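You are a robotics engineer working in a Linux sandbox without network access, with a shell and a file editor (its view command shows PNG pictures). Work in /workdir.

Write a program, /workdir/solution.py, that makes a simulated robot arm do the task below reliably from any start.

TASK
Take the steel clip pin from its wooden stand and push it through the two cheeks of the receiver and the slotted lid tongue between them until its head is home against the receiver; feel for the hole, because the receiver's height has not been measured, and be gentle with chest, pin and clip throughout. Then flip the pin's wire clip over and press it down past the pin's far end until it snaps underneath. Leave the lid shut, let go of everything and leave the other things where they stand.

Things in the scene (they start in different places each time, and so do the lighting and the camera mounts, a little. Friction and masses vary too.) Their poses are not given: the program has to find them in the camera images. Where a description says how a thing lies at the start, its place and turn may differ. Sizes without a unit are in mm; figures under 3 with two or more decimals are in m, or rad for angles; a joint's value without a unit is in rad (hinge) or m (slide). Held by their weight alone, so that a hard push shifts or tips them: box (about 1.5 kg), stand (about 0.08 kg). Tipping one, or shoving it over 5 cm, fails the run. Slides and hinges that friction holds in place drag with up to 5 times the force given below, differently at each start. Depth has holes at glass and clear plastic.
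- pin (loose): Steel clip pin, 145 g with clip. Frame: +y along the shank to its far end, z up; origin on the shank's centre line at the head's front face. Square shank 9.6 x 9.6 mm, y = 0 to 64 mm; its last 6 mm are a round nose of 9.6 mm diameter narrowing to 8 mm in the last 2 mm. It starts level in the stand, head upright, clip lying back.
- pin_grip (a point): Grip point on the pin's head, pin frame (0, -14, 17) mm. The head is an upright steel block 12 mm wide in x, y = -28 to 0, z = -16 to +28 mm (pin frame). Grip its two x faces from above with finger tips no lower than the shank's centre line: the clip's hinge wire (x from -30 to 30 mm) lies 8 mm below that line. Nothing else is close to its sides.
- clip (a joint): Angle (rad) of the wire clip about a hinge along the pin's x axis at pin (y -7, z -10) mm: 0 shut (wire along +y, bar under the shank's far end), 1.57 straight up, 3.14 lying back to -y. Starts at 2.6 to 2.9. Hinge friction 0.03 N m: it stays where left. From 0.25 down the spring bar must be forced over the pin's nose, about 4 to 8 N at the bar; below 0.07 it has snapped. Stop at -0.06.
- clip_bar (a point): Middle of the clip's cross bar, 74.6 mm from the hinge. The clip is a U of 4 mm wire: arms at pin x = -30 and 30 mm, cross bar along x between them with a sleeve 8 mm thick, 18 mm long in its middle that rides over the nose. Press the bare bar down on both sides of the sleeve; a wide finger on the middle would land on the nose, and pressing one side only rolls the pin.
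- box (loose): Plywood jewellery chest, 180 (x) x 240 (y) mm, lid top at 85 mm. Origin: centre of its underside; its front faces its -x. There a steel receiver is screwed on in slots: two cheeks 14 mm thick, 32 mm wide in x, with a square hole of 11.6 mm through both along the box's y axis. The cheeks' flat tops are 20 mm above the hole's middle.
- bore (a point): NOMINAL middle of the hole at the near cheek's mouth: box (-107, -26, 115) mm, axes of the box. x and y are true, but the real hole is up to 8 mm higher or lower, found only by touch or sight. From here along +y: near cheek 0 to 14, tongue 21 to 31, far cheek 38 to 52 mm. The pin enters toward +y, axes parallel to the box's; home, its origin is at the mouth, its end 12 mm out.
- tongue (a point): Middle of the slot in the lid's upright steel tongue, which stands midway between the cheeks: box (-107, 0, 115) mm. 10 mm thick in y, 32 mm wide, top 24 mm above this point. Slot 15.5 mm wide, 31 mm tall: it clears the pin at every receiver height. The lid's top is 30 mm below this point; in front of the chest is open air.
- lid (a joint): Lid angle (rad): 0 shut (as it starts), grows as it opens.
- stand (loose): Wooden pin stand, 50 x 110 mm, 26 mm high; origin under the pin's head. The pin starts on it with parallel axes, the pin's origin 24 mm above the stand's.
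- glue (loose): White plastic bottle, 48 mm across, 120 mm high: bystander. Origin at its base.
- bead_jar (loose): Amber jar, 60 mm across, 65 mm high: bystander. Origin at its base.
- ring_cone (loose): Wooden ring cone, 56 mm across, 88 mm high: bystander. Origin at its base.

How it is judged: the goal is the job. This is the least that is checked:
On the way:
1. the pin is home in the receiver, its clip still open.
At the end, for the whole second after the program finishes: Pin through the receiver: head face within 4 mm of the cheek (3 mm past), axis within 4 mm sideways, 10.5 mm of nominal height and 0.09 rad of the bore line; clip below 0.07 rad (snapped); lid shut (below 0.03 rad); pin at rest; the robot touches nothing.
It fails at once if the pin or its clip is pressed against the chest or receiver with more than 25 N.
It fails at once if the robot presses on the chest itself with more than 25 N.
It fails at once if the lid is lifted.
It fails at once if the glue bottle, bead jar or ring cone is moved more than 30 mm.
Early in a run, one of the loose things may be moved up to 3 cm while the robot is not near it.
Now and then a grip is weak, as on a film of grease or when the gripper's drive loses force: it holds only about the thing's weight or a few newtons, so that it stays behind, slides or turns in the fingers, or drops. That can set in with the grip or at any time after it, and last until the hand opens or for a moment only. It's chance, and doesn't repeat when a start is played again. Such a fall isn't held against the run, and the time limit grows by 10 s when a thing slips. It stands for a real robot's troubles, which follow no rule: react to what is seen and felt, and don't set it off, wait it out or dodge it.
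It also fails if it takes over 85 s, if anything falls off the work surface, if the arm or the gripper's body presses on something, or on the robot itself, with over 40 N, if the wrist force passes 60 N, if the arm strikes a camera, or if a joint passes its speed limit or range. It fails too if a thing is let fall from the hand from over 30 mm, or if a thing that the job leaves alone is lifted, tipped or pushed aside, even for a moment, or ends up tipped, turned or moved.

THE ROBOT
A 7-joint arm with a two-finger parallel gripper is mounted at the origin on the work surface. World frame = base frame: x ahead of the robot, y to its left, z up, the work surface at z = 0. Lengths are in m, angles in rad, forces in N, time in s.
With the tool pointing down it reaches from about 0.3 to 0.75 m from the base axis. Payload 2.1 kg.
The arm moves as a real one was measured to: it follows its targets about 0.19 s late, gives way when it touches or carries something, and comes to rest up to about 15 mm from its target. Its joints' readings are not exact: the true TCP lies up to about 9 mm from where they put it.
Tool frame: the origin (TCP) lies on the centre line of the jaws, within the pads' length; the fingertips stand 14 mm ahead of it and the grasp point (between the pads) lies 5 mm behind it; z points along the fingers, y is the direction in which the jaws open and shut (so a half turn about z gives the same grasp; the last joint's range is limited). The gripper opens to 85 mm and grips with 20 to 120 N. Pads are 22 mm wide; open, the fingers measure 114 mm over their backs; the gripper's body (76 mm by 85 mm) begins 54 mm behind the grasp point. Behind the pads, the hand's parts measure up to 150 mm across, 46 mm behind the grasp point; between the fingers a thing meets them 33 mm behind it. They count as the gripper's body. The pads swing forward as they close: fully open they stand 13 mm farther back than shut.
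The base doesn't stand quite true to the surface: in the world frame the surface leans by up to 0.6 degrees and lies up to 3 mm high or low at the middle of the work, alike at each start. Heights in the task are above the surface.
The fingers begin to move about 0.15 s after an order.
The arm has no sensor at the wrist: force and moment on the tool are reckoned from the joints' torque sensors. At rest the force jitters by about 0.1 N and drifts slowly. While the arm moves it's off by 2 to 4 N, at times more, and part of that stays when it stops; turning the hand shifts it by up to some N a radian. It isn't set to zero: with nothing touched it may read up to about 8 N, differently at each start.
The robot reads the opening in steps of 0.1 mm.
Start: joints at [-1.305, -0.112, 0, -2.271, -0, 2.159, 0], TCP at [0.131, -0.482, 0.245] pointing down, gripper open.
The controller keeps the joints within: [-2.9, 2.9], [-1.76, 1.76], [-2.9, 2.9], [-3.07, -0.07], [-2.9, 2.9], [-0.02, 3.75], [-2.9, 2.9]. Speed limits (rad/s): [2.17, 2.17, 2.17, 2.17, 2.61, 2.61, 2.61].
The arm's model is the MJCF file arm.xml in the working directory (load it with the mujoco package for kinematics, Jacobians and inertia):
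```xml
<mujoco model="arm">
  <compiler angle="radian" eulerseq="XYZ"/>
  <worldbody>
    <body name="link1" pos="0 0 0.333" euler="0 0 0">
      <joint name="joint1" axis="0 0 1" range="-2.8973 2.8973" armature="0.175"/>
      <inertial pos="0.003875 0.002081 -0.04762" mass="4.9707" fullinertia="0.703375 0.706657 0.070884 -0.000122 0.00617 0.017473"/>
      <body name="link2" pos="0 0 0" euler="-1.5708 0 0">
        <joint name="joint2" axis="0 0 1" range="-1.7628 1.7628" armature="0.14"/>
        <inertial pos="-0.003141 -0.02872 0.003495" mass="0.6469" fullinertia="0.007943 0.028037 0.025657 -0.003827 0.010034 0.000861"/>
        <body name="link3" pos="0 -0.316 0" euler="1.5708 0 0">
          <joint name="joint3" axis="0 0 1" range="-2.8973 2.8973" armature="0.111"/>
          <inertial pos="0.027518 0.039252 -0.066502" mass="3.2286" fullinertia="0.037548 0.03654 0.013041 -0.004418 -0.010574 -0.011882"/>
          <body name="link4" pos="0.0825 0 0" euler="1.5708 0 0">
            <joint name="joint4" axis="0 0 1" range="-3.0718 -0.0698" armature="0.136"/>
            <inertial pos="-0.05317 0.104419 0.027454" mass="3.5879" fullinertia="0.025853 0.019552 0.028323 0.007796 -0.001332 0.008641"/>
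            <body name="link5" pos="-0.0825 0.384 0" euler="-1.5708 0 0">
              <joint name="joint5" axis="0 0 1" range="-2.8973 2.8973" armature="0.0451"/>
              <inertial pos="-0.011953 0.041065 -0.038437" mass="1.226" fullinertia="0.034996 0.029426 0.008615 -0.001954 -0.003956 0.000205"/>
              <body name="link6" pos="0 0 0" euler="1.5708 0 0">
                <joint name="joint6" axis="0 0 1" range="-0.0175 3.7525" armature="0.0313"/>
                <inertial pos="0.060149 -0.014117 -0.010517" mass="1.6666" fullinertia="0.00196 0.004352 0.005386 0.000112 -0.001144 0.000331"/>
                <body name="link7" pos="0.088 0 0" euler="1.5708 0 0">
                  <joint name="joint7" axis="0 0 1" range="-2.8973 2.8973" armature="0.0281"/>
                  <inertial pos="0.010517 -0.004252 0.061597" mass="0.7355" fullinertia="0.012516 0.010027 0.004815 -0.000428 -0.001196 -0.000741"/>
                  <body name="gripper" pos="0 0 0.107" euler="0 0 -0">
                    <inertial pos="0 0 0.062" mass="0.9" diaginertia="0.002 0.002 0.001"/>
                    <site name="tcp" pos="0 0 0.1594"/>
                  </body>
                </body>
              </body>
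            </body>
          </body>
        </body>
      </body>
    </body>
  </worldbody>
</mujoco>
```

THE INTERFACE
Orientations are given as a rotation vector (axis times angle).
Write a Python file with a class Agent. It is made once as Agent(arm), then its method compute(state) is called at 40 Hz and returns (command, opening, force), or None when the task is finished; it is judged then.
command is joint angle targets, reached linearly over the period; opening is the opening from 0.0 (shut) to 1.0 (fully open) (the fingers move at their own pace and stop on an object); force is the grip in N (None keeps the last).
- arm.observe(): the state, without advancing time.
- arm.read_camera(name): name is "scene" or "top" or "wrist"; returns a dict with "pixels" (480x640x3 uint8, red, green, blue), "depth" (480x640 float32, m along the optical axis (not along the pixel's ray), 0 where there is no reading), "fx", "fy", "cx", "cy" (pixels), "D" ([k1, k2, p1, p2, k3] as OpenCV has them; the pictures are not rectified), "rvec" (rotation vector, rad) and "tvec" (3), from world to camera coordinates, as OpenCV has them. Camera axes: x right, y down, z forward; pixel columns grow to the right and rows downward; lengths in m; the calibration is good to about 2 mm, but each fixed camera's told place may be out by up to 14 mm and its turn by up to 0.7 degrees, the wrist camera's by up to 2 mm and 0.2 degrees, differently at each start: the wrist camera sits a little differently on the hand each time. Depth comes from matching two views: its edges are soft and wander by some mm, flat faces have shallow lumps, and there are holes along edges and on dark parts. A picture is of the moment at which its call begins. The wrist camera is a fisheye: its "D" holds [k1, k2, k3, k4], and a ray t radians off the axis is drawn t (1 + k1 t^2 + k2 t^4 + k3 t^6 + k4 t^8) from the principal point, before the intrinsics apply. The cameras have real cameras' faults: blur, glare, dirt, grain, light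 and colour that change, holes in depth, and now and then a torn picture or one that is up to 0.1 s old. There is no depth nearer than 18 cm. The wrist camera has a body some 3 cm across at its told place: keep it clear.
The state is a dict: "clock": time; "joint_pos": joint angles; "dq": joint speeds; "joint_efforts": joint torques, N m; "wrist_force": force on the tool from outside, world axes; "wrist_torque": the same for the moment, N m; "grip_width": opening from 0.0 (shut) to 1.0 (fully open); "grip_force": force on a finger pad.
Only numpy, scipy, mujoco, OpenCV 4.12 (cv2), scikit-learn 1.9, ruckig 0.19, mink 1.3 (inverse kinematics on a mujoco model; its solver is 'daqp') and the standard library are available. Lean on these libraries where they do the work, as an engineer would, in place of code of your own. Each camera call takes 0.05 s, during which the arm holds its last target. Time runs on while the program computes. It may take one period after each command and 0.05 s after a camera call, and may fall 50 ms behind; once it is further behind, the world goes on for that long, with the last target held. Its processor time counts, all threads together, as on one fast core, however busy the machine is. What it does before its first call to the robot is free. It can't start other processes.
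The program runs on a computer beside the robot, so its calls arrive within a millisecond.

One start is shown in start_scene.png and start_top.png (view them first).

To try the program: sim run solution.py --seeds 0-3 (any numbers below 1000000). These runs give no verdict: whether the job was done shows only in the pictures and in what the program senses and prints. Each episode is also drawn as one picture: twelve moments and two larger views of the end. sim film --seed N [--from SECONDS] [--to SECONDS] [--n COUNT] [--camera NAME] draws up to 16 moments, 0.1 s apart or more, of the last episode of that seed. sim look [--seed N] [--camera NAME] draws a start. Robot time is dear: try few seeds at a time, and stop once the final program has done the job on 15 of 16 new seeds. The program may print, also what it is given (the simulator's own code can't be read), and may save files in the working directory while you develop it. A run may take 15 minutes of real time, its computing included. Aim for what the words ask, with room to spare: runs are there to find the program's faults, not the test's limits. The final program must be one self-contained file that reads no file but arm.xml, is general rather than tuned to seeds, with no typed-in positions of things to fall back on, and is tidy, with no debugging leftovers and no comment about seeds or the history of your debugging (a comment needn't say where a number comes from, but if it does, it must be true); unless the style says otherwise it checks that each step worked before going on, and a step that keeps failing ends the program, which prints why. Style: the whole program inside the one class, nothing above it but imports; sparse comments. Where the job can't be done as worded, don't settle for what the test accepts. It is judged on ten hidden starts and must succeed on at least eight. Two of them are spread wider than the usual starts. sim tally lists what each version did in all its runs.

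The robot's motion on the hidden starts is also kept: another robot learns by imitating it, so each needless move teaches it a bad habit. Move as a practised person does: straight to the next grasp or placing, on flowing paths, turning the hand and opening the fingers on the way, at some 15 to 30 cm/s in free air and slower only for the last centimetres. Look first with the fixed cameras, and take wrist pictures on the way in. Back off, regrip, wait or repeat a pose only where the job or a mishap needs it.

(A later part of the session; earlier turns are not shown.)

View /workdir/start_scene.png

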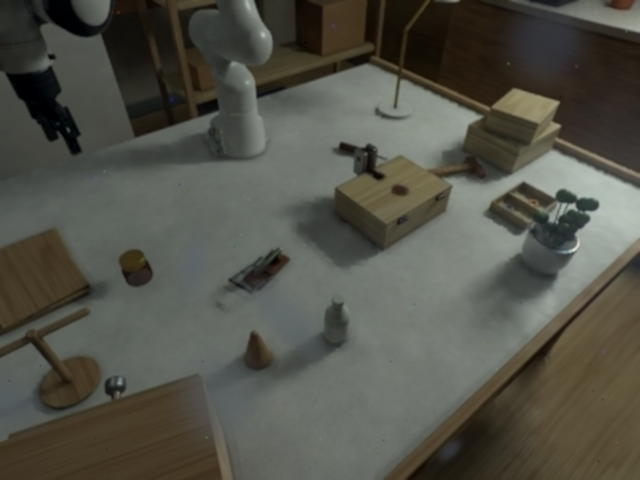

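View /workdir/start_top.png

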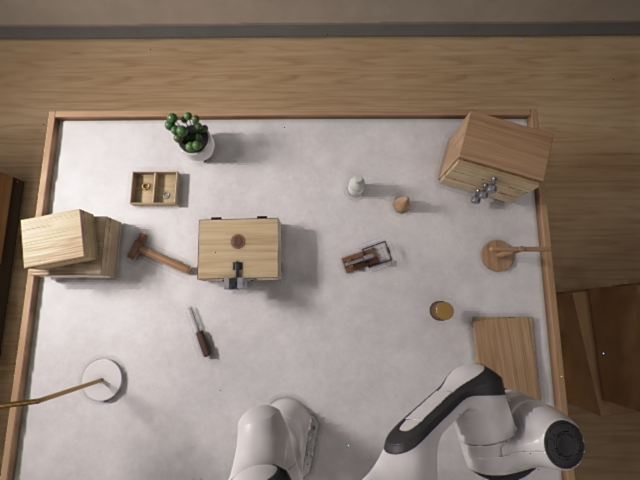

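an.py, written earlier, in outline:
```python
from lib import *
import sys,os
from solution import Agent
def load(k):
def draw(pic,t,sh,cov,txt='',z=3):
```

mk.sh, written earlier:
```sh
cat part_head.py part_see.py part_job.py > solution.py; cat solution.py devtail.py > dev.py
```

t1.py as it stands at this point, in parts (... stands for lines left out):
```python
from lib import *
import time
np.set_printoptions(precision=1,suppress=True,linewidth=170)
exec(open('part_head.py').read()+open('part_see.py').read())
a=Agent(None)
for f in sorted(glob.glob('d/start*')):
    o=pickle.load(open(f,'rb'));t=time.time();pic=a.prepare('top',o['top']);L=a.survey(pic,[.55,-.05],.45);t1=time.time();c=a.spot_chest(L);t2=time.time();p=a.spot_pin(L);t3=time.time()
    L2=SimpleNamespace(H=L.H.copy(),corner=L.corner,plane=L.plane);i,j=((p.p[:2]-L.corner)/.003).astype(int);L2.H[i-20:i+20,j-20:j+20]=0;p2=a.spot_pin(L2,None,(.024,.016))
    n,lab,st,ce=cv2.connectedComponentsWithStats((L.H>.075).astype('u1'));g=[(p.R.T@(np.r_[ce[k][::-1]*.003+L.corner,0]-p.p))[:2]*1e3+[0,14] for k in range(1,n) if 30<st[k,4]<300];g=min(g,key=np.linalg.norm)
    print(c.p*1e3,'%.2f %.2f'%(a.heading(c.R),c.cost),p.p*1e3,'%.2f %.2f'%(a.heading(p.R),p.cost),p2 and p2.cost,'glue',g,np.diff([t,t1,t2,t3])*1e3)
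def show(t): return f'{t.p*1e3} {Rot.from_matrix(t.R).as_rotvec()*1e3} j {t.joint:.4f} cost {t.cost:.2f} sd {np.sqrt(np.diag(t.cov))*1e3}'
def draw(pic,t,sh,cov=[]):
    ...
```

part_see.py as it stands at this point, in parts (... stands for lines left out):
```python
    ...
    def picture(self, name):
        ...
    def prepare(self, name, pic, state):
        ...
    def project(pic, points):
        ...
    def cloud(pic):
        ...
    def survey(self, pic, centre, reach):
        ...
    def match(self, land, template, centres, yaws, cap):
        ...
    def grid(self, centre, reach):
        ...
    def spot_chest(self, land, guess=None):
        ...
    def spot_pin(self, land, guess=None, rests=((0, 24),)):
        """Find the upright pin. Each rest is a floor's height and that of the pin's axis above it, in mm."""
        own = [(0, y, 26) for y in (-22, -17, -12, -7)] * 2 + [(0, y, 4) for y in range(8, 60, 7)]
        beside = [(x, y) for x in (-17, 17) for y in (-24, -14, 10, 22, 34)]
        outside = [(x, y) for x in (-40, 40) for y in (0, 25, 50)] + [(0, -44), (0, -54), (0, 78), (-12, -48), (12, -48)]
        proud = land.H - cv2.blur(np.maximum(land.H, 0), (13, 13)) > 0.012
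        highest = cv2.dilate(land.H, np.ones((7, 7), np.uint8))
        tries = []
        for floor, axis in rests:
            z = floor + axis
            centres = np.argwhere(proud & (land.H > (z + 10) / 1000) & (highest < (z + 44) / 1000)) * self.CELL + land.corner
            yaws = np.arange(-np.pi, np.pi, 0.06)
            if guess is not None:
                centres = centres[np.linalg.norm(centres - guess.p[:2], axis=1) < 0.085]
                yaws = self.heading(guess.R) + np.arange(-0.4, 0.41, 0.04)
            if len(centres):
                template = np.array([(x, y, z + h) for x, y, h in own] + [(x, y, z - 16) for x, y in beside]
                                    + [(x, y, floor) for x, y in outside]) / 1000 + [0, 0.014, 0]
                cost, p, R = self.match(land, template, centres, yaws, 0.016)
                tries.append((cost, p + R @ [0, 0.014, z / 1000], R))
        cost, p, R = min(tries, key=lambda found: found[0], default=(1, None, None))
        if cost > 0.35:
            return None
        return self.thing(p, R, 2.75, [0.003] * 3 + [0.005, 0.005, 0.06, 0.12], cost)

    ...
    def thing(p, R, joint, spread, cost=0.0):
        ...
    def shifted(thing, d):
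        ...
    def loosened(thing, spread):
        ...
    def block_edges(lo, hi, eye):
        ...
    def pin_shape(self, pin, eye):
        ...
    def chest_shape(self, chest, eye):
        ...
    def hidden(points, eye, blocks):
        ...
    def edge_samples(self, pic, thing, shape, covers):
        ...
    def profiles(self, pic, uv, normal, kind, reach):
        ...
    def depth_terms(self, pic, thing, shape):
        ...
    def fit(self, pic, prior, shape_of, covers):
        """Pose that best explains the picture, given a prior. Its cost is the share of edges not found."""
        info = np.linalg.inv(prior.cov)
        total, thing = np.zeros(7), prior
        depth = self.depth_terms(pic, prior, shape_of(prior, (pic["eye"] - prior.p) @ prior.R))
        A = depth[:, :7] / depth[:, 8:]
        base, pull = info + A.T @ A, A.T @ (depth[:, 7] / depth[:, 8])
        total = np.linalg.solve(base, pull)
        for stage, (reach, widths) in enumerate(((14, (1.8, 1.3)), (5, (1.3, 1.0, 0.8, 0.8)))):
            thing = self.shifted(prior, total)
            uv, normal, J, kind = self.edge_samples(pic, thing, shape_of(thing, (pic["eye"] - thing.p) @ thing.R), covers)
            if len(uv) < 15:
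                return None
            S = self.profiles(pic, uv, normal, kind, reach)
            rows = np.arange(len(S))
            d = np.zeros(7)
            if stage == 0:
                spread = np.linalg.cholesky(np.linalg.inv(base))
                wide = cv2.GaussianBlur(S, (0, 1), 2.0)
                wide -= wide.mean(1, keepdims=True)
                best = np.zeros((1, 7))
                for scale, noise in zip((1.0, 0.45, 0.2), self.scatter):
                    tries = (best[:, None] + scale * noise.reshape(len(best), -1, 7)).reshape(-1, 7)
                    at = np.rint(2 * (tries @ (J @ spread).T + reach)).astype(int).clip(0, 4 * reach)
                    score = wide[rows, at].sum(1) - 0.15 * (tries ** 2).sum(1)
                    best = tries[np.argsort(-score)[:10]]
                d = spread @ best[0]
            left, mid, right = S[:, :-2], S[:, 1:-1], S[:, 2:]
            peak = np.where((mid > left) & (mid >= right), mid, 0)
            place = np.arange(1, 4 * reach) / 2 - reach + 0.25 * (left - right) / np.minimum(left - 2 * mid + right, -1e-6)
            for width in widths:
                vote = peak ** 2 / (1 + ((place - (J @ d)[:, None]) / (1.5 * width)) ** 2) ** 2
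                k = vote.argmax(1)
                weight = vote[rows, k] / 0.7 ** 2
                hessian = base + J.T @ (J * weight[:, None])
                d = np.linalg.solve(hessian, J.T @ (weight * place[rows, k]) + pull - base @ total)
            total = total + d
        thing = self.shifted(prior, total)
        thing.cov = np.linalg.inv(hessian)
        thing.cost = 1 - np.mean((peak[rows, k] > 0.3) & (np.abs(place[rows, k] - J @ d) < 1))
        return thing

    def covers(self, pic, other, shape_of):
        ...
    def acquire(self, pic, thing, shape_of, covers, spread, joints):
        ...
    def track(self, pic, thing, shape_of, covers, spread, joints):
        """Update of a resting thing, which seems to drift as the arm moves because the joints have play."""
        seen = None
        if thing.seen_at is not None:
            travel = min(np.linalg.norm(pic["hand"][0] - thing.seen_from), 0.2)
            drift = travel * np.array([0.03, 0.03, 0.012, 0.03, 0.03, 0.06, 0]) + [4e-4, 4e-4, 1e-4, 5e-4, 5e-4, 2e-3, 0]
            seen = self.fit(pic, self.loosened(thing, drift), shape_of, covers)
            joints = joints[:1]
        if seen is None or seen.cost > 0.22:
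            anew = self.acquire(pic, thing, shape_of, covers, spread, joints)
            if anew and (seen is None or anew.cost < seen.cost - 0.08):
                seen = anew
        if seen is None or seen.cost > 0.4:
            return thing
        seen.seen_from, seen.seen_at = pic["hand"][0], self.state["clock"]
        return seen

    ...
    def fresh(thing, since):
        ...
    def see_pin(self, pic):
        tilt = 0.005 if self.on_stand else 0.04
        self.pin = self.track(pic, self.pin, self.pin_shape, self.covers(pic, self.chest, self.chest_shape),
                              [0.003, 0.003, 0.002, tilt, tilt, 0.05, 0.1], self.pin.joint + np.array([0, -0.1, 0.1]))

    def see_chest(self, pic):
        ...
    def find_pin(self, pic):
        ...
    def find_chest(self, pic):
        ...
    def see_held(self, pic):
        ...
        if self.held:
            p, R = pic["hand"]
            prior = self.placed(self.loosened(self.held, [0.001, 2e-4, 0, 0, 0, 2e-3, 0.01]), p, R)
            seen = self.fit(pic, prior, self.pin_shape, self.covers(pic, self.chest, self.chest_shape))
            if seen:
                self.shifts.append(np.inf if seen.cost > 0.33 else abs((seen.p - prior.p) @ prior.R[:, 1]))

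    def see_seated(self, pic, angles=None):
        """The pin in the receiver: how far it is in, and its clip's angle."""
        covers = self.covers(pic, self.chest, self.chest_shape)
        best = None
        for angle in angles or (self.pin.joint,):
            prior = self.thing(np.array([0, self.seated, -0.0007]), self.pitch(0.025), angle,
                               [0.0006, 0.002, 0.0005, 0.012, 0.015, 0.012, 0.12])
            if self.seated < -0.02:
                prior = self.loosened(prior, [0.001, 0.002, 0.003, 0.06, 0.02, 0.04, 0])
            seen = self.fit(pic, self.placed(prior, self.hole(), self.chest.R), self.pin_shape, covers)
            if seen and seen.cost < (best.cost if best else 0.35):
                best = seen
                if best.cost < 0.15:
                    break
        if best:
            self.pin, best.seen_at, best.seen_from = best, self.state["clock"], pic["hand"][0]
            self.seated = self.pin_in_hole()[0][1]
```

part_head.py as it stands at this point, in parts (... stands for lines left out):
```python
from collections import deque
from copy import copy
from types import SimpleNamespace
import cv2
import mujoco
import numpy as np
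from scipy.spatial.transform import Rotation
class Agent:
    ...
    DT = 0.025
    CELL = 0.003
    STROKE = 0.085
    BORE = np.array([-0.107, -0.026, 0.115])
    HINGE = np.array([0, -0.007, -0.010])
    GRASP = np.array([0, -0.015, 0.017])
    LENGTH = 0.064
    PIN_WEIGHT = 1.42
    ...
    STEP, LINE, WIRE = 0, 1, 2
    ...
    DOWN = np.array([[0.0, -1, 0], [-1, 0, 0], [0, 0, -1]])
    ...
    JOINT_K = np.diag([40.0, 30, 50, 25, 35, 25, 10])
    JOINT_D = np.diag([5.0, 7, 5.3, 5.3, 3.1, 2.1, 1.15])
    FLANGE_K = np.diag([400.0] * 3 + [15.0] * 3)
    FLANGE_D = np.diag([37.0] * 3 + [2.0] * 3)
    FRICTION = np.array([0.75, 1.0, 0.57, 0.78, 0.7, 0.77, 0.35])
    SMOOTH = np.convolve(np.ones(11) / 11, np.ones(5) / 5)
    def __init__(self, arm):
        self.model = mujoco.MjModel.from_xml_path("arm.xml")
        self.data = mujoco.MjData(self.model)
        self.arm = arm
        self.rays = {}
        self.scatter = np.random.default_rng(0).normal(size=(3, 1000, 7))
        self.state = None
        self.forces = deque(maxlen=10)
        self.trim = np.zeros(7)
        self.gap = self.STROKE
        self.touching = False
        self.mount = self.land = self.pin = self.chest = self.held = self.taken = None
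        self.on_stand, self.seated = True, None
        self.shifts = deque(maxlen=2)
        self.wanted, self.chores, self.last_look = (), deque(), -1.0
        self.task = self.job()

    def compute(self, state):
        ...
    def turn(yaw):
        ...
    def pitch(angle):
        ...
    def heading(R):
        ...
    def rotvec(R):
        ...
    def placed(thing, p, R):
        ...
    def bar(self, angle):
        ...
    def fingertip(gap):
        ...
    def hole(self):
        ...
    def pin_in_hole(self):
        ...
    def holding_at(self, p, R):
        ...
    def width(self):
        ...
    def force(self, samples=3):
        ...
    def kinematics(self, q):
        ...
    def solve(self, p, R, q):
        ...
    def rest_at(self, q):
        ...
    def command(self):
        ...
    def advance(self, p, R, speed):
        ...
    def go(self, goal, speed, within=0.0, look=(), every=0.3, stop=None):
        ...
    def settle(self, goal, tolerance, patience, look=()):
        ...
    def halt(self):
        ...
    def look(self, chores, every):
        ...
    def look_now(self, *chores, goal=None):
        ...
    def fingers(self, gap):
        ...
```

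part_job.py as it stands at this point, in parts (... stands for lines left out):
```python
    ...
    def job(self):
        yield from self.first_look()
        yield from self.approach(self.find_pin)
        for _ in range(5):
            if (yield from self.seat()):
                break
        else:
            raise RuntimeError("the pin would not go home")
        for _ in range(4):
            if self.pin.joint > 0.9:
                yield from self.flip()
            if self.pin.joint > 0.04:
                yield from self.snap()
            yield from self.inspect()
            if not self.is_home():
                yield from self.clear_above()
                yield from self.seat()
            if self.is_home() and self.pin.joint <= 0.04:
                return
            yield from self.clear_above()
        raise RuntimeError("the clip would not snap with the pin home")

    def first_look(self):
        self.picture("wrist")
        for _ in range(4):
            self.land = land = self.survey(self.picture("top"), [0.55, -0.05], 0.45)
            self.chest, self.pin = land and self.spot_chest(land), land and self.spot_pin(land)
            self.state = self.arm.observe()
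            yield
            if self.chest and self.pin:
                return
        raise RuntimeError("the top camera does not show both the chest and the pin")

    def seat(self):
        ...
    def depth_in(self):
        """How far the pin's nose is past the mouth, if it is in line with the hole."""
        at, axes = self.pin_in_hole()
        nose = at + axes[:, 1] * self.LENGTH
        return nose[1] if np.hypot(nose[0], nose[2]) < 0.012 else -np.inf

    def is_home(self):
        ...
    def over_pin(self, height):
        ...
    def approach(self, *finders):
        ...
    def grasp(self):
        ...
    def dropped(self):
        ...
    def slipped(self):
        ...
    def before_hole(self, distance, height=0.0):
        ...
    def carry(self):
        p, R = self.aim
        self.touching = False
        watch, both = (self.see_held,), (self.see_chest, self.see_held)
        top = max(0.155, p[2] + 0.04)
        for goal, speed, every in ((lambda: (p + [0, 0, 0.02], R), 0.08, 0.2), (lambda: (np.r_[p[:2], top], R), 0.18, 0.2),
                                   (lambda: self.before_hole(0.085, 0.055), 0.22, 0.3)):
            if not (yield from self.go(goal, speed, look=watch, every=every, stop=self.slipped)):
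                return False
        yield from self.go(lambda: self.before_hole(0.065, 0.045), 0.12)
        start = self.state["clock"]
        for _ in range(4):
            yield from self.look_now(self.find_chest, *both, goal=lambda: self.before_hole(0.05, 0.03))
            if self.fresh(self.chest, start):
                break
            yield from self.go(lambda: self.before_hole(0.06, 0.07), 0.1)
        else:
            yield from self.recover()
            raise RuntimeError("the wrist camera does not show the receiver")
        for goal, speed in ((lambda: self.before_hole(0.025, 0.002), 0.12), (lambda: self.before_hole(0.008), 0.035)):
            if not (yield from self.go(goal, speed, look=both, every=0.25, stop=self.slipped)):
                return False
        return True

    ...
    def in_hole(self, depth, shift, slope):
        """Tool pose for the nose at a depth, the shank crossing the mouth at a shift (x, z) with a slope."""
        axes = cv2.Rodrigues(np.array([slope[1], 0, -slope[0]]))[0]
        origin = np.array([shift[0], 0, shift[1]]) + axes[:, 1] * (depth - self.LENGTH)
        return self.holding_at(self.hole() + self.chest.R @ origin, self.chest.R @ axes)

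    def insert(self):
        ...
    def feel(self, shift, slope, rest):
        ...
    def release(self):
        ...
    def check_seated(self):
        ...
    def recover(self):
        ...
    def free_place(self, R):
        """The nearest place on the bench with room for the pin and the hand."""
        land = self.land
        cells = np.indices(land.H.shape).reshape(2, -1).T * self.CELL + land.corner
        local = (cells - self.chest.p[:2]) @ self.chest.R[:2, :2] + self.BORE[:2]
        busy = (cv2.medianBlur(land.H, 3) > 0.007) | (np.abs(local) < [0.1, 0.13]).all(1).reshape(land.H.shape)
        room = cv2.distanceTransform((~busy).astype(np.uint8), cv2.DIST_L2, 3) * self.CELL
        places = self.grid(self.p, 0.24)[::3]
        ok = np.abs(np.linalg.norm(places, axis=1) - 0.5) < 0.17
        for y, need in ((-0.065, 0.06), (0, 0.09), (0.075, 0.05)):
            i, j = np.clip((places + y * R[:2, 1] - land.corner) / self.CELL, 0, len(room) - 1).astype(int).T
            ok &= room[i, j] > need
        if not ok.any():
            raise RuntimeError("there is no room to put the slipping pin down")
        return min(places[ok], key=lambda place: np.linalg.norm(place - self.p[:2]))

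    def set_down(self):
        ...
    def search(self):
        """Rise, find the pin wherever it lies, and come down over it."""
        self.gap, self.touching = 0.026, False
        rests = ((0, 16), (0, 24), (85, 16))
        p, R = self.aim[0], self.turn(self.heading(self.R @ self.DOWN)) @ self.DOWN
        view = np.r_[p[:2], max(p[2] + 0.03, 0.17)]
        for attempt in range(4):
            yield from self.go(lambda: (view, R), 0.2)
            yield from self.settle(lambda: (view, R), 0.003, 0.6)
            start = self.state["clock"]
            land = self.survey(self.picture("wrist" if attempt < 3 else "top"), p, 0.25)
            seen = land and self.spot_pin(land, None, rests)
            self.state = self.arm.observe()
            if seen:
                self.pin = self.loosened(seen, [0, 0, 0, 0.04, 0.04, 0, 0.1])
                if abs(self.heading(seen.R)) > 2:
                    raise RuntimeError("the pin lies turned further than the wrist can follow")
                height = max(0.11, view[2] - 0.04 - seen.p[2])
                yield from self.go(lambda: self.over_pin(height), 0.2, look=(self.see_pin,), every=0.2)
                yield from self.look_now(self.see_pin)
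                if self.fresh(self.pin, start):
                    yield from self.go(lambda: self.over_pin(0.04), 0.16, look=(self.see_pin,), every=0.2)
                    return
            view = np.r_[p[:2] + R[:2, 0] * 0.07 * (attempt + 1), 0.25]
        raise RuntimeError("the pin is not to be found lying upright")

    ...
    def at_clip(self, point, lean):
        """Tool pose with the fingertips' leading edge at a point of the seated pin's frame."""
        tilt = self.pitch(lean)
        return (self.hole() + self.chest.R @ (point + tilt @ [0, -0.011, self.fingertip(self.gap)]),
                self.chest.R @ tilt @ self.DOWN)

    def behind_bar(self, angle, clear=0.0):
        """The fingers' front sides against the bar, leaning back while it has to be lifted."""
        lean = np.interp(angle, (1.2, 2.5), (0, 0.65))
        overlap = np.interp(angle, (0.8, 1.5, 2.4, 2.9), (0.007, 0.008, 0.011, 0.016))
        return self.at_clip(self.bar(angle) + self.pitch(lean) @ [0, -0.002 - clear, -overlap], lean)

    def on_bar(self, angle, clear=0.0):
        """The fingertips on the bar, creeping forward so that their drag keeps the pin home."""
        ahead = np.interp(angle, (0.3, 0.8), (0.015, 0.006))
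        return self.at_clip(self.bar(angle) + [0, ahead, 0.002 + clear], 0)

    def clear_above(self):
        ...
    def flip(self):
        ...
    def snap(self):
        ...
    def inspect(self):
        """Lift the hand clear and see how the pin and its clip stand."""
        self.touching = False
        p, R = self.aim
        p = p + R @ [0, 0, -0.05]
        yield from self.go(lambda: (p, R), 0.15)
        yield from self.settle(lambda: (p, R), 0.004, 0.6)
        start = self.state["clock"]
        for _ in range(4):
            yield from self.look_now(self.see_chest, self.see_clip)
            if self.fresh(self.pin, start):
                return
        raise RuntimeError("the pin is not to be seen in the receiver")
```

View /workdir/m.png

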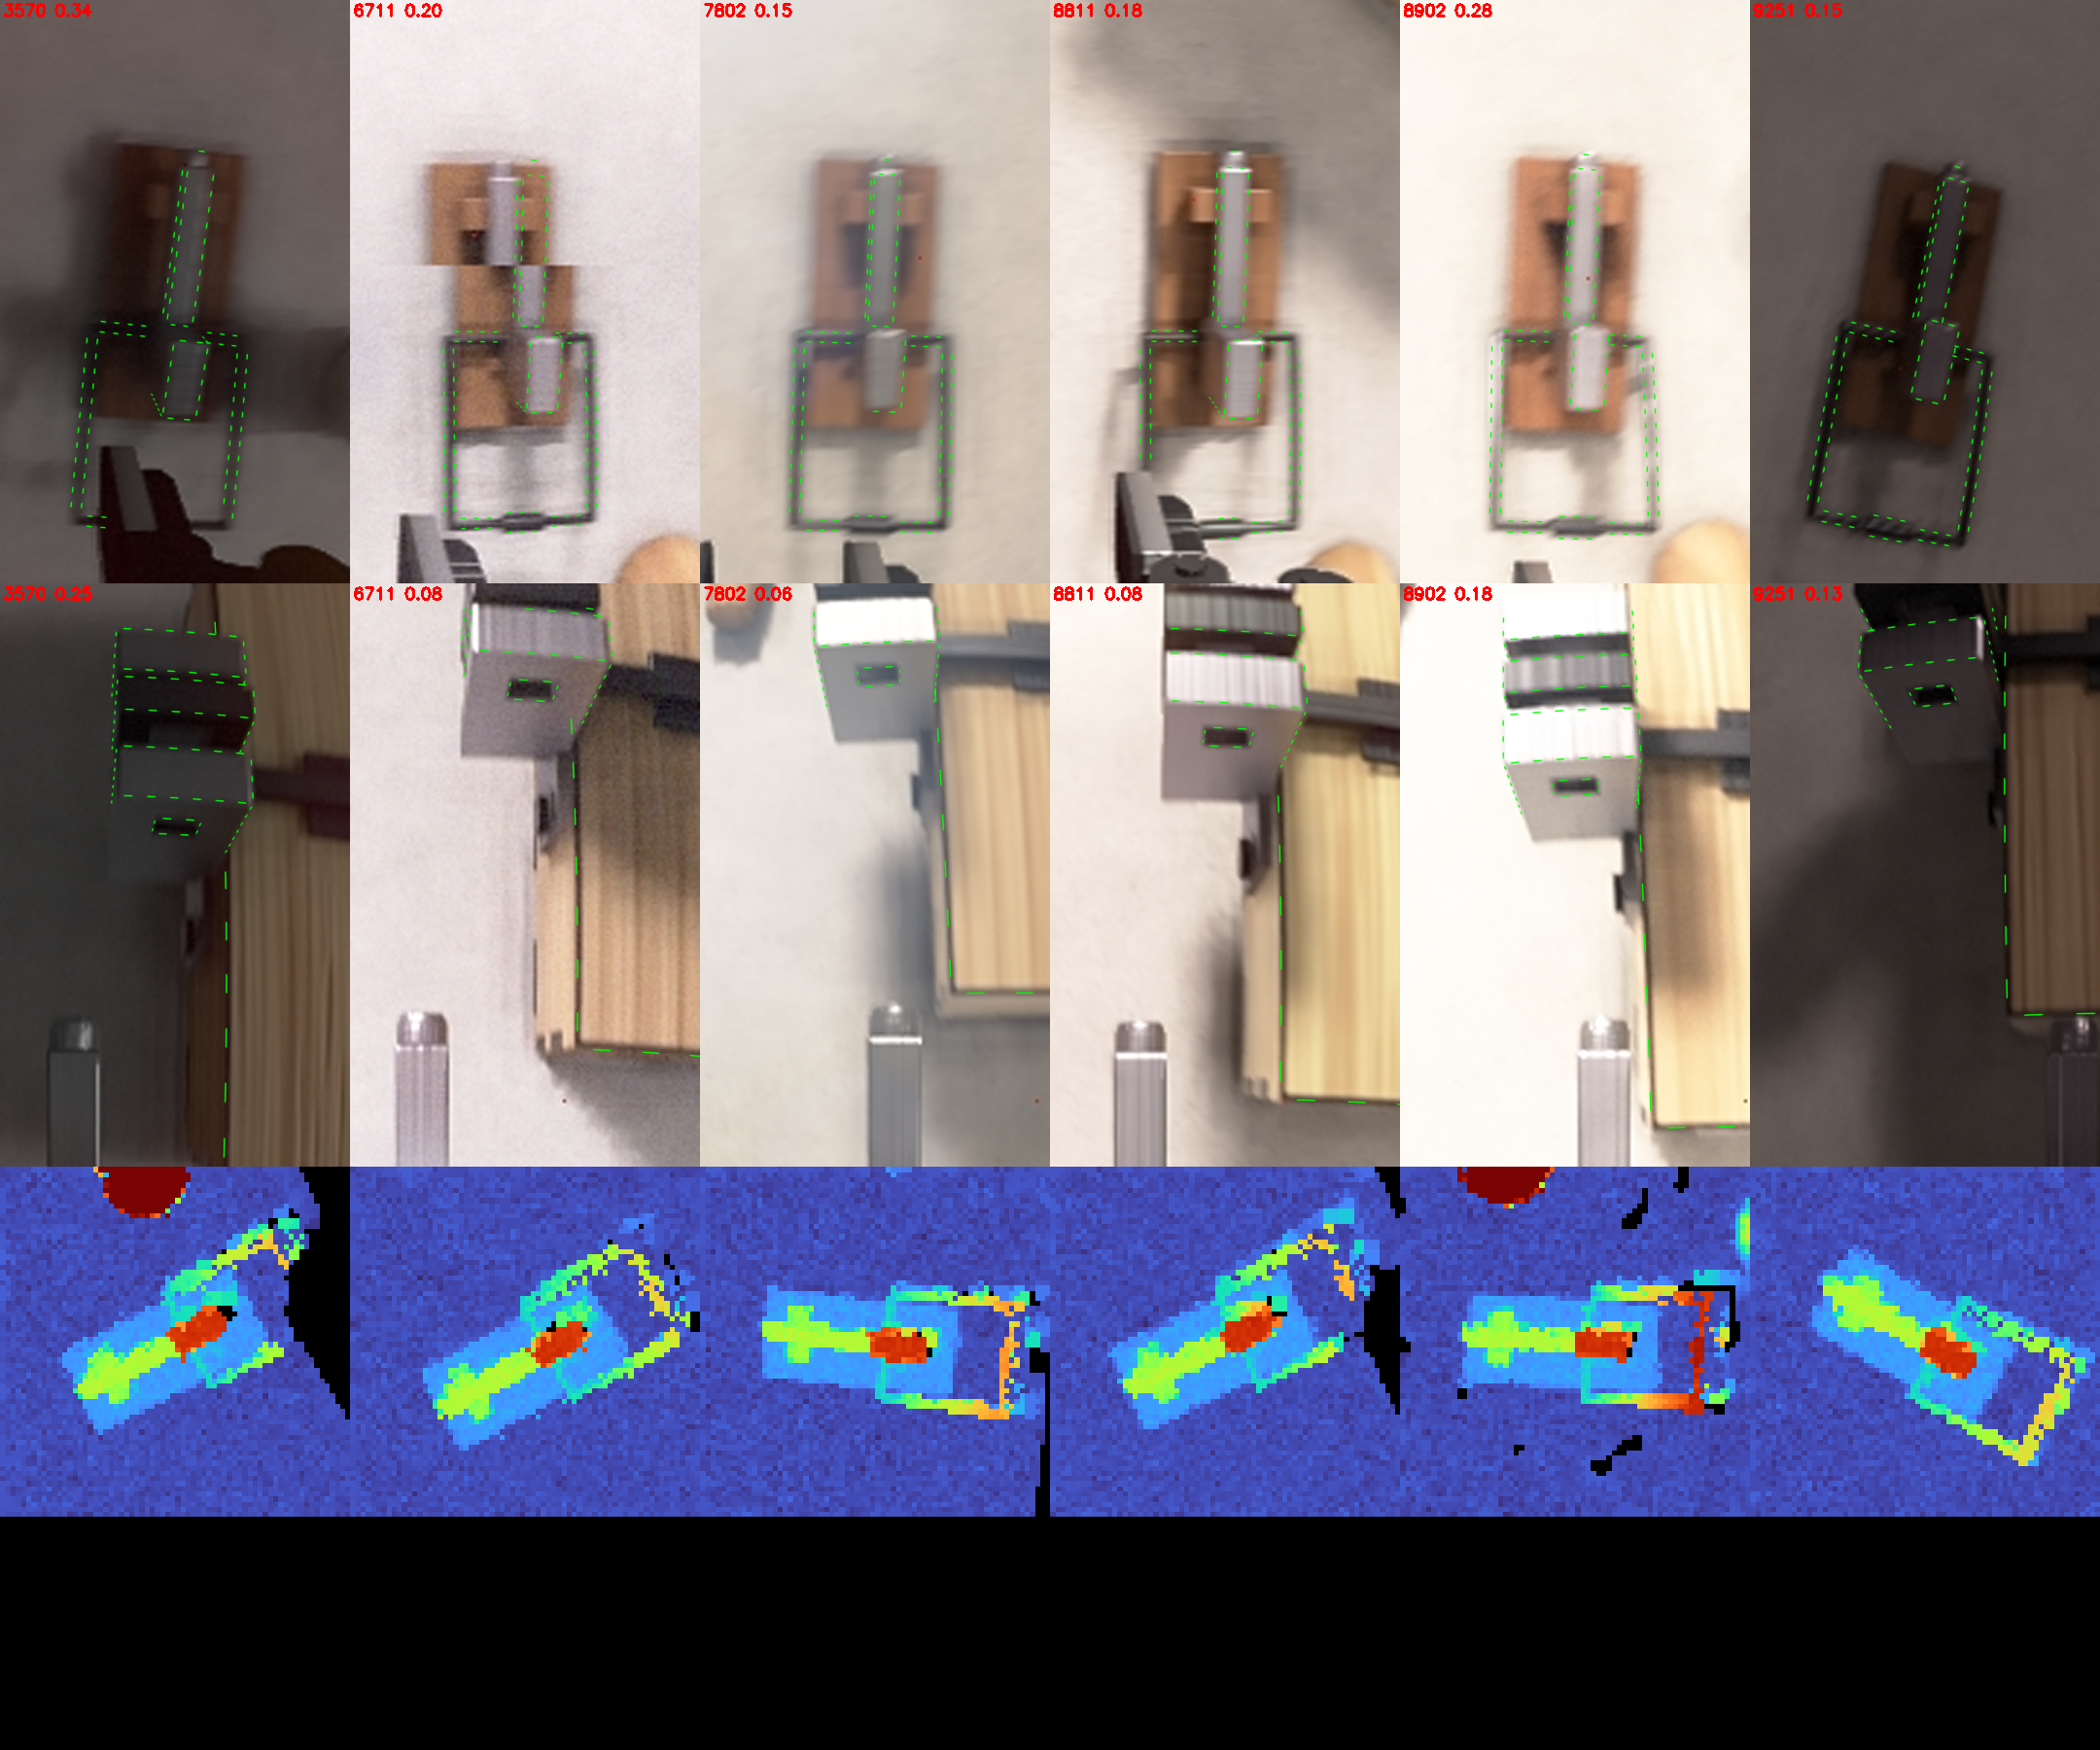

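```bash
cd /workdir; python - <<'E'
from an import *
for f in sorted(glob.glob('d/r_*')):
    log=load(f[4:-4])[0];v=np.abs([l['st']['dq'] for l in log])/[2.17,2.17,2.17,2.17,2.61,2.61,2.61];i,j=np.unravel_index(v.argmax(),v.shape);print(log[i]['ph'],log[i]['st']['clock'],j+1,v.max(),np.max([np.abs(l['st']['joint_pos']) for l in log],0))
s=open('part_see.py').read()
def rep(a,b):
    global s
    assert a in s,a
    s=s.replace(a,b)
rep("own = [(0, y, 26) for y in (-22, -17, -12, -7)] * 2 + [(0, y, 4) for y in range(8, 60, 7)]","own = [(x, y, 26) for x in (-2, 2) for y in (-25, -20, -14, -8, -3)] + [(0, y, 4) for y in (4, 7, 14, 22, 30, 38, 46, 54, 60)]")
rep("[(0, -44), (0, -54), (0, 78), (-12, -48), (12, -48)]","[(0, -44), (0, -54), (0, 70), (0, 78), (-12, -48), (12, -48)]")
rep("        tilt = 0.005 if self.on_stand else 0.04\n","""        if self.seated is not None:
            return self.see_seated(pic, [(self.pin.joint, self.seated)])
""")
rep("tilt, tilt, 0.05, 0.1]","self.tilt, self.tilt, 0.05, 0.1]")
rep("np.array([0.03, 0.03, 0.012, 0.03, 0.03, 0.06, 0]) +","np.array([0.03, 0.03, 0.012, 0.03, 0.03, 0.06, 0.02]) +")
i=s.index('    def see_seated(');s=s[:i]+'''    def see_seated(self, pic, guesses):
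        """The pin in the receiver, from guesses of its clip's angle and of how far it stands out."""
        covers = self.covers(pic, self.chest, self.chest_shape)
        best = None
        for angle, out in guesses:
            prior = self.thing(np.array([0, out, -0.0007]), self.pitch(0.025), angle,
                               [0.0006, 0.002, 0.0005, 0.012, 0.015, 0.012, 0.12])
            if out < -0.02:
                prior = self.loosened(prior, [0.001, 0.002, 0.003, 0.06, 0.02, 0.04, 0])
            seen = self.fit(pic, self.placed(prior, self.hole(), self.chest.R), self.pin_shape, covers)
            if seen and seen.cost < 0.33 and (best is None or seen.support > best.support):
                best = seen
                if best.cost < 0.18:
                    break
        if best:
            self.pin, best.seen_at, best.seen_from = best, self.state["clock"], pic["hand"][0]
            self.seated = self.pin_in_hole()[0][1]

    def see_anew(self, pic):
        others = [(self.pin.joint, self.seated + d) for d in (0, -0.005, -0.01, -0.016)]
        self.see_seated(pic, others + [(angle, self.seated) for angle in (0.25, 0.6, 1.0, 1.4, 1.8, 2.2, 2.7)])

'''
rep("        thing.cost = 1 - np.mean((peak[rows, k] > 0.3) & (np.abs(place[rows, k] - J @ d) < 1))\n","""        found = (peak[rows, k] > 0.3) & (np.abs(place[rows, k] - J @ d) < 1)
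        thing.cost, thing.support = 1 - found.mean(), found.sum() - (~found).sum()
""")
open('part_see.py','w').write(s)
s=open('part_head.py').read()
rep("self.on_stand, self.seated = True, None","self.tilt, self.seated, self.floor = 0.005, None, 0.0")
open('part_head.py','w').write(s)
E
cat > part_job.py <<'E'
    # ---- the job ----

    def job(self):
        yield from self.first_look()
        yield from self.approach()
        seatings = closings = 0
        while not (self.is_home() and self.pin.joint < 0.04):
            if not self.is_home():
                seatings += 1
                if seatings > 5:
                    raise RuntimeError("the pin would not go home")
                yield from self.seat()
            else:
                closings += 1
                if closings > 4:
                    raise RuntimeError("the clip would not snap")
                yield from self.close_clip()

    def first_look(self):
        self.picture("wrist")
        for _ in range(4):
            self.land = land = self.survey(self.picture("top"), [0.55, -0.05], 0.45)
            self.chest, self.pin = land and self.spot_chest(land), land and self.spot_pin(land)
            self.state = self.arm.observe()
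            yield
            if self.chest and self.pin:
                return
        raise RuntimeError("the top camera does not show both the chest and the pin")

    def seat(self):
        """Grasp the pin and push it home. Whatever happens, ends open-handed with the pin in sight."""
        inside = self.seated is not None
        if inside:
            yield from self.back_to_head()
        if not (yield from self.grasp()):
            yield from (self.inspect() if inside else self.search())
            return
        self.seated = None
        if inside or (yield from self.carry()):
            yield from self.insert()
        if self.depth_in() > 0.02:
            self.seated = min(self.depth_in() - self.LENGTH, 0)
            yield from self.release()
            yield from self.leave_head()
            return
        if not self.dropped():
            yield from self.set_down()
        yield from self.release()
        yield from self.search()

    def close_clip(self):
        if self.pin.joint > 0.95:
            yield from self.flip()
        if self.pin.joint <= 0.95:
            yield from self.snap()
        yield from self.inspect()

    def depth_in(self):
        """How far the pin's nose is past the mouth, if it is in line with the hole."""
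        at, axes = self.pin_in_hole()
        nose = at + axes[:, 1] * self.LENGTH
        return nose[1] if np.hypot(nose[0], nose[2]) < 0.016 else -np.inf

    def is_home(self):
        return self.seated is not None and self.seated > -0.0025

    # ---- taking the pin ----

    def over_pin(self, height):
        return self.pin.p + self.pin.R @ (self.GRASP + [0, 0, height]), self.pin.R @ self.DOWN

    def approach(self):
        self.gap = 0.026
        yield from self.go(lambda: self.over_pin(0.145), 0.27)
        yield from self.go(lambda: self.over_pin(0.13), 0.15)
        for _ in range(3):
            yield from self.look_now(self.find_pin, self.see_pin, goal=lambda: self.over_pin(0.11))
            if self.pin.seen_at is not None:
                break
        if not (yield from self.descend()):
            yield from self.search()
        self.floor = self.pin.p[2] - 0.024

    def descend(self):
        """Come down to just above the head, unless the pin is lost from sight."""
        start = self.state["clock"]
        if self.pin.seen_at is not None:
            yield from self.go(lambda: self.over_pin(0.04), 0.16, look=(self.see_pin,), every=0.2)
            if not self.fresh(self.pin, start):
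                yield from self.look_now(self.see_pin)
        return self.fresh(self.pin, start)

    def grasp(self):
        rest = self.force(8)
        watch = (self.see_pin,) if self.seated is None else (self.see_chest, self.see_pin)
        if not (yield from self.go(lambda: self.over_pin(0), 0.06, look=watch, every=0.25,
                                   stop=lambda: self.force()[2] - rest[2] > 8)):
            self.halt()
            return False
        yield from self.settle(lambda: self.over_pin(0), 0.001, 1.0)
        self.touching = True
        yield from self.fingers(0)
        if abs(self.width() - 0.012) > 0.003:
            yield from self.fingers(0.026)
            return False
        self.pin = self.loosened(self.pin, [0.001, 0.001, 0, 0, 0.004, 0.015, 0])
        yield from self.look_now(*watch)
        self.held = self.placed(self.pin, -self.p @ self.R, self.R.T)
        self.taken = self.aim
        self.shifts.extend([0, 0])
        return True

    def dropped(self):
        return self.width() < 0.007

    def slipped(self, allowed=0.0008):
        return self.dropped() or min(self.shifts) > allowed or 2 * allowed < self.shifts[-1] < np.inf

    def before_hole(self, distance, height=0.0):
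        return self.holding_at(self.hole() + self.chest.R @ [0, -self.LENGTH - distance, height], self.chest.R)

    def carry(self):
        """Lift the pin and bring its nose before the hole. False if it slips."""
        p, R = self.aim
        self.touching = False
        both = (self.see_chest, self.see_held)
        top = max(0.155, p[2] + 0.04)
        for goal, speed, every in ((lambda: (p + [0, 0, 0.02], R), 0.08, 0.2),
                                   (lambda: (np.r_[p[:2], top], R), 0.18, 0.2),
                                   (lambda: self.before_hole(0.085, 0.055), 0.22, 0.3),
                                   (lambda: self.before_hole(0.062, 0.045), 0.13, 1.0)):
            if not (yield from self.go(goal, speed, look=(self.see_held,), every=every, stop=self.slipped)):
                return False
        for _ in range(3):
            start = self.state["clock"]
            yield from self.look_now(self.find_chest, *both, goal=lambda: self.before_hole(0.05, 0.03))
            if self.fresh(self.chest, start):
                start = self.state["clock"]
                for goal, speed in ((lambda: self.before_hole(0.025, 0.002), 0.12), (lambda: self.before_hole(0.008), 0.035)):
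                    if not (yield from self.go(goal, speed, look=both, every=0.22, stop=self.slipped)):
                        return False
                if self.fresh(self.chest, start):
                    return True
            yield from self.go(lambda: self.before_hole(0.06, 0.07), 0.12)
            yield from self.settle(lambda: self.before_hole(0.06, 0.07), 0.004, 0.5)
        yield from self.set_down()
        yield from self.release()
        raise RuntimeError("the wrist camera does not show the receiver")

    # ---- pushing it home ----

    def in_hole(self, depth, shift, slope):
        """Tool pose for the nose at a depth, the shank crossing the mouth at a shift (x, z) with a slope."""
        axes = cv2.Rodrigues(np.array([slope[1], 0, -slope[0]]))[0]
        origin = np.array([shift[0], 0, shift[1]]) + axes[:, 1] * (depth - self.LENGTH)
        return self.holding_at(self.hole() + self.chest.R @ origin, self.chest.R @ axes)

    def insert(self):
        """Push lightly along the bore, yielding sideways, until the head is felt on the cheek."""
        shift, slope = np.zeros(2), np.zeros(2)
        depth = self.depth_in() if self.touching else -0.008
        rest = self.force(8)
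        for _ in range(4):
            while depth < self.LENGTH + 0.008:
                reached = self.depth_in()
                if self.slipped(0.002 if reached > 0.006 else 0.0008):
                    self.halt()
                    return
                self.touching = reached > -0.003
                if not self.touching:
                    rest = self.force(8)
                felt = (self.force(2) - rest) @ self.chest.R
                if self.touching and felt[1] < (-3.0 if reached < 0.005 else -4.0):
                    break
                step = self.DT * self.ticks
                depth += step * np.interp(depth, (0.004, 0.008, 0.033, 0.036, 0.041, 0.044, 0.058, 0.061),
                                          (0.015, 0.035, 0.035, 0.022, 0.022, 0.035, 0.035, 0.014))
                if reached > 0.003:
                    shift += step * 0.002 * (felt - np.clip(felt, -1.2, 1.2))[::2]
                self.aim = self.in_hole(depth, shift, slope)
                self.look((self.see_chest, self.see_held), 0.4)
                yield
            self.halt()
            if self.depth_in() > self.LENGTH - 0.0025 or not (yield from self.feel(shift, slope, rest)):
                return
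            depth = self.depth_in() + 0.002

    def feel(self, shift, slope, rest):
        """Lean the nose on what blocks it and sweep until it slips in. Updates shift and slope."""
        blocked = self.depth_in()
        if not np.isfinite(blocked):
            return False
        inside = blocked > 0.008
        if inside:
            sweep = [(0, 2.5), (0, -2.5), (2.5, 0), (-2.5, 0), (2, 2), (-2, 2), (-2, -2), (2, -2)]
        else:
            sweep = [(0, 4), (0, -7), (0, 11), (0, -11), (3, -5), (3, 6), (-3, 6), (-3, -6)]
        offset, press = np.zeros(2), 0.002
        for corner in np.array(sweep) / 1000:
            while np.any(offset != corner):
                step = self.DT * self.ticks
                way = np.linalg.norm(corner - offset)
                offset = corner if way < 0.008 * step else offset + (corner - offset) * 0.008 * step / way
                felt = (self.force() - rest) @ self.chest.R[:, 1]
                press = np.clip(press + step * 0.002 * (2.8 + felt), 0.001, 0.006)
                tilt, move = (offset / max(blocked, 0.03), 0) if inside else (0, offset)
                self.aim = self.in_hole(blocked + press, shift + move, slope + tilt)
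                self.look((self.see_held,), 0.5)
                yield
                if self.slipped(0.002 if inside else 0.0008):
                    self.halt()
                    return False
                if self.depth_in() > blocked + 0.002:
                    at, axes = self.pin_in_hole()
                    shift[:] = (at - at[1] * axes[:, 1])[::2]
                    if inside:
                        slope[:] = axes[::2, 1]
                    self.halt()
                    return True
        self.halt()
        return False

    def release(self):
        self.pin, self.held = self.placed(self.held, self.p, self.R), None
        self.pin.seen_at = None
        yield from self.fingers(0.03)
        self.touching = False

    def leave_head(self):
        """Rise off the head, looking at how the pin has come to rest."""
        p, R = self.aim
        rise = max(self.bar(self.pin.joint)[2] + 0.011, 0.03)
        yield from self.go(lambda: (p + [0, 0, rise], R), 0.12, look=(self.see_chest, self.see_pin), every=0.15)
        while self.chores or self.wanted:
            yield
        if self.pin.seen_at is None:
            yield from self.inspect()

    # ---- mishaps ----

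    def free_place(self, R):
        """The nearest place on the bench with room for the pin and the hand."""
        land = self.land
        cells = np.indices(land.H.shape).reshape(2, -1).T * self.CELL + land.corner
        local = (cells - self.chest.p[:2]) @ self.chest.R[:2, :2] + self.BORE[:2]
        busy = (cv2.medianBlur(land.H, 3) > 0.007) | (np.abs(local) < [0.1, 0.13]).all(1).reshape(land.H.shape)
        room = cv2.distanceTransform((~busy).astype(np.uint8), cv2.DIST_L2, 3) * self.CELL
        places = self.grid(self.p, 0.24)[::3]
        ok = np.abs(np.linalg.norm(places, axis=1) - 0.5) < 0.17
        for y, need in ((-0.065, 0.07), (0, 0.1), (0.075, 0.055)):
            i, j = np.clip((places + y * R[:2, 1] - land.corner) / self.CELL, 0, len(room) - 1).astype(int).T
            ok &= room[i, j] > need
        if not ok.any():
            raise RuntimeError("there is no room to put the slipping pin down")
        places = places[ok]
        return places[np.linalg.norm(places - self.p[:2], axis=1).argmin()]

    def set_down(self):
        """Put the pin back if it has only just been lifted, otherwise on the bench."""
        p, R = self.taken
        if np.linalg.norm((self.p - p)[:2]) > 0.012 or self.depth_in() > -0.05:
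            if self.depth_in() > -0.03:
                back, axes = self.p - self.chest.R[:, 1] * (self.depth_in() + 0.03), self.R
                yield from self.go(lambda: (back, axes), 0.05, stop=self.dropped)
            level = self.turn(self.heading(self.R @ self.DOWN))
            p, R = np.r_[self.free_place(level), self.floor + 0.016 + self.GRASP[2]], level @ self.DOWN
            height = max(self.aim[0][2], self.floor + 0.15)
            self.touching = False
            yield from self.go(lambda: (np.r_[p[:2], height], R), 0.15, stop=self.dropped)
        above = min(self.aim[0][2] - p[2], 0.04)
        yield from self.go(lambda: (p + [0, 0, above], R), 0.15, stop=self.dropped)
        rest = self.force(10)

        def landed():
            return self.dropped() or self.force(2)[2] - rest[2] > 4.5

        self.touching = True
        if (yield from self.go(lambda: (p + [0, 0, 0.006], R), 0.045, stop=landed)):
            yield from self.go(lambda: (p - [0, 0, 0.008], R), 0.015, stop=landed)
        self.halt()

    def search(self):
        """Rise, find the pin wherever it lies, and come down over it."""
        self.gap, self.touching, self.seated = 0.026, False, None
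        p, R = self.aim[0], self.turn(self.heading(self.R @ self.DOWN)) @ self.DOWN
        view = np.r_[p[:2], max(p[2] + 0.03, 0.17)]
        for attempt in range(4):
            yield from self.go(lambda: (view, R), 0.2)
            yield from self.settle(lambda: (view, R), 0.003, 0.6)
            land = self.survey(self.picture("wrist" if attempt < 3 else "top"), p, 0.25)
            seen = land and self.spot_pin(land, None, ((0, 16), (0, 24), (85, 16)))
            self.state = self.arm.observe()
            if seen:
                if abs(self.heading(seen.R) - np.arctan2(seen.p[1], seen.p[0]) - np.pi / 2 + np.pi) > 5.9:
                    raise RuntimeError("the pin lies turned further than the wrist can follow")
                self.pin, self.tilt = seen, 0.005 if seen.cost < 0.12 else 0.06
                height = max(0.12, view[2] - 0.03 - seen.p[2])
                yield from self.go(lambda: self.over_pin(height), 0.2)
                for _ in range(2):
                    if self.pin.seen_at is None:
                        yield from self.look_now(self.see_pin, goal=lambda: self.over_pin(0.11))
                if (yield from self.descend()):
                    return
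            view = np.r_[p[:2] + R[:2, 0] * 0.07 * (attempt + 1), 0.25]
        raise RuntimeError("the pin is not to be found lying upright")

    # ---- the clip ----

    def at_clip(self, point, lean=0.0):
        """Tool pose with the fingertips' leading edge at a point of the seated pin's frame."""
        tilt = self.pitch(lean)
        return (self.hole() + self.chest.R @ (point + tilt @ [0, -0.011, self.fingertip(self.gap)]),
                self.chest.R @ tilt @ self.DOWN)

    @staticmethod
    def lean(angle):
        return np.interp(angle, (1.2, 2.5), (0, 0.65))

    def behind_bar(self, angle, clear=0.0):
        """The fingers' front sides against the bar, leaning back while it has to be lifted."""
        overlap = np.interp(angle, (0.8, 1.5, 2.4, 2.9), (0.007, 0.008, 0.011, 0.016))
        lean = self.lean(angle)
        return self.at_clip(self.bar(angle) + self.pitch(lean) @ [0, -0.002 - clear, -overlap], lean)

    def on_bar(self, angle, clear=0.0):
        """The fingertips on the bar, creeping forward so that their drag keeps the pin home."""
        ahead = np.interp(angle, (0.3, 0.8), (0.015, 0.006))
        return self.at_clip(self.bar(angle) + [0, ahead, 0.002 + clear])

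    def rise_clear(self):
        """Bring the fingertips above the clip and the receiver, if they are not yet; returns that height."""
        high = max(self.bar(self.pin.joint)[2] + 0.015, 0.034 if self.pin.joint > 2 else 0.045)
        _, y, z = (self.aim[0] - self.hole()) @ self.chest.R + [0, 0.011, -self.fingertip(self.gap)]
        if z < high - 0.006:
            yield from self.go(lambda: self.at_clip([0, y, high]), 0.12)
        return high

    def back_to_head(self):
        self.gap = 0.026
        high = yield from self.rise_clear()
        yield from self.go(lambda: self.at_clip([0, self.seated + self.GRASP[1] + 0.011, high]), 0.16,
                           look=(self.see_chest, self.see_pin))

    def flip(self):
        """Go behind the bar and sweep it over the top with the fingers' sides."""
        self.gap = 0.032
        watch = (self.see_chest, self.see_pin)
        high = yield from self.rise_clear()
        bar, lean = self.bar(self.pin.joint), self.lean(self.pin.joint)
        yield from self.go(lambda: self.at_clip([0, bar[1] - 0.012, high + 0.003], 0.7 * lean), 0.16, look=watch, every=0.4)
        yield from self.go(lambda: self.at_clip([0, bar[1] - 0.024, bar[2] + 0.006], lean), 0.12)
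        angle = start = self.pin.joint + 0.06
        yield from self.go(lambda: self.behind_bar(angle, 0.004), 0.08)
        self.touching = True
        rest = self.force(8)
        while angle > 0.74:
            angle -= self.DT * self.ticks * (0.6 if angle > start - 0.25 or angle < 0.85 else 1.2)
            self.advance(*self.behind_bar(max(angle, 0.78)), 0.2)
            self.look((self.see_chest,) if angle < 1.7 else (), 0.45)
            yield
            if np.linalg.norm(self.force() - rest) > 11:
                self.halt()
                self.pin.joint = max(angle + 0.3, 1.0)
                return
        self.pin.joint, self.pin.seen_at = 0.8, None
        yield from self.go(lambda: self.behind_bar(0.78, 0.003), 0.04)
        self.touching = False
        yield from self.go(lambda: self.at_clip(self.bar(0.8) + [0, -0.005, 0.012]), 0.07)
        self.look(watch, 0)

    def snap(self):
        """Press the bar down on both sides of its sleeve, until it is under the nose."""
        self.gap = 0.039
        yield from self.go(lambda: self.on_bar(self.pin.joint, 0.01), 0.07)
        rest = self.force(8)
        yield from self.go(lambda: self.on_bar(self.pin.joint), 0.04)
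        self.touching = True
        angle = self.pin.joint
        while angle > -0.25:
            angle -= self.DT * self.ticks * (0.8 if angle > 0.36 else 0.2)
            self.advance(*self.on_bar(angle), 0.1)
            self.look((self.see_chest,) if angle > 0.4 else (), 0.5)
            yield
            press = (self.force(2) - rest) @ self.chest.R[:, 2]
            left = (self.p - self.on_bar(-0.01)[0]) @ self.chest.R[:, 2]
            if left < 0 or press > (7 if left < 0.003 else 13):
                break
        self.halt()
        self.pin.joint = max(left / 0.0746 - 0.03, -0.03)

    def inspect(self):
        """Lift the hand clear and see how the pin and its clip stand."""
        self.touching = False
        p, R = self.aim
        p = p + R @ [0, 0, -0.055]
        start = self.state["clock"]
        for _ in range(2):
            yield from self.go(lambda: (p, R), 0.15)
            yield from self.settle(lambda: (p, R), 0.004, 0.6)
            for _ in range(2):
                yield from self.look_now(self.see_chest, self.see_anew)
                if self.fresh(self.pin, start):
                    return
            p, R = self.at_clip([0, 0.0, 0.1])
            yield from self.go(lambda: (np.r_[self.aim[0][:2], p[2]], R), 0.15)
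        yield from self.search()
E
python - <<'E'
s=open('/workdir/part_job.py').read()
s=s.replace("if abs(self.heading(seen.R) - np.arctan2(seen.p[1], seen.p[0]) - np.pi / 2 + np.pi) > 5.9:","if abs(np.arctan2(seen.p[1], seen.p[0]) + np.pi / 2 - self.heading(seen.R)) > 2.75:")
open('/workdir/part_job.py','w').write(s)
E
sh mk.sh; OMP_NUM_THREADS=1 python b2.py | head -12| cut -c1-150
```

```text
flip 14.5 7 0.4119574800122694 [1.3 0.5 0.  2.4 0.6 2.5 1.5]
flip 30.2 7 0.6924551879243813 [1.3 0.5 0.  2.8 0.9 2.9 2.1]
flip 12.3583 7 0.720100853984907 [1.3 0.6 0.  2.5 1.  2.5 2.2]
flip 11.55 7 0.6406309032438421 [1.3 0.6 0.  2.4 0.8 2.4 1.9]
flip 12.1 7 0.7368300376006588 [1.3 0.7 0.  2.5 1.  2.5 2.2]
flip 12.05 7 0.7710075039862312 [1.3 0.5 0.  2.6 1.1 2.6 2.2]
3570 pin coarse [-0.   0.6  0.1] 134 truth 0.40 got [ 0.  -0.1 -0. ] 8.6 0.36 64ms 9
3570 chest coarse [-1.7 -1.8  0.2] -19 truth 0.26 got [-0.1 -0.1 -0.1] 0.4 0.25 48ms 10
6711 pin coarse [-9.9 -2.5  0.5] 12 truth 0.28 got [ 1.   0.  -2.1] -76.7 0.22 54ms 1
6711 chest coarse [-5.6 -5.  -0.4] 46 truth 0.08 got [-0.4 -1.4 -0.2] 2.8 0.08 32ms 0
7802 pin coarse [-4.3  1.   0. ] -21 truth 0.16 got [-0.  -0.1 -0.2] -12.9 0.16 61ms 10
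7802 chest coarse [-4.9  0.8  0.1] -18 truth 0.06 got [-0.   0.   0.1] -0.3 0.06 13ms 10
8811 pin coarse [2.8 0.9 0.2] 62 truth 0.22 got [-0.1  0.2 -0. ] -24.2 0.18 61ms 10
8811 chest coarse [-3.8  0.7 -0.3] -44 truth 0.08 got [-0.1 -0.3  0. ] 1.0 0.08 16ms 10
8902 pin coarse [ 0.1 -3.1  0.3] -50 truth 0.30 got [-0.2 -0.4  0.1] -39.2 0.28 69ms 10
8902 chest coarse [-2.8  0.4  0.2] -44 truth 0.20 got [-0.1  0.1  0.1] -0.3 0.18 54ms 10
9251 pin coarse [2.  1.8 0.1] 21 truth 0.17 got [-0.   0.2  0. ] -25.9 0.15 67ms 10
9251 chest coarse [-1.1  0.7 -0.7] -2 truth 0.12 got [ 0.  -0.1 -0.4] 1.0 0.13 14ms 10
```

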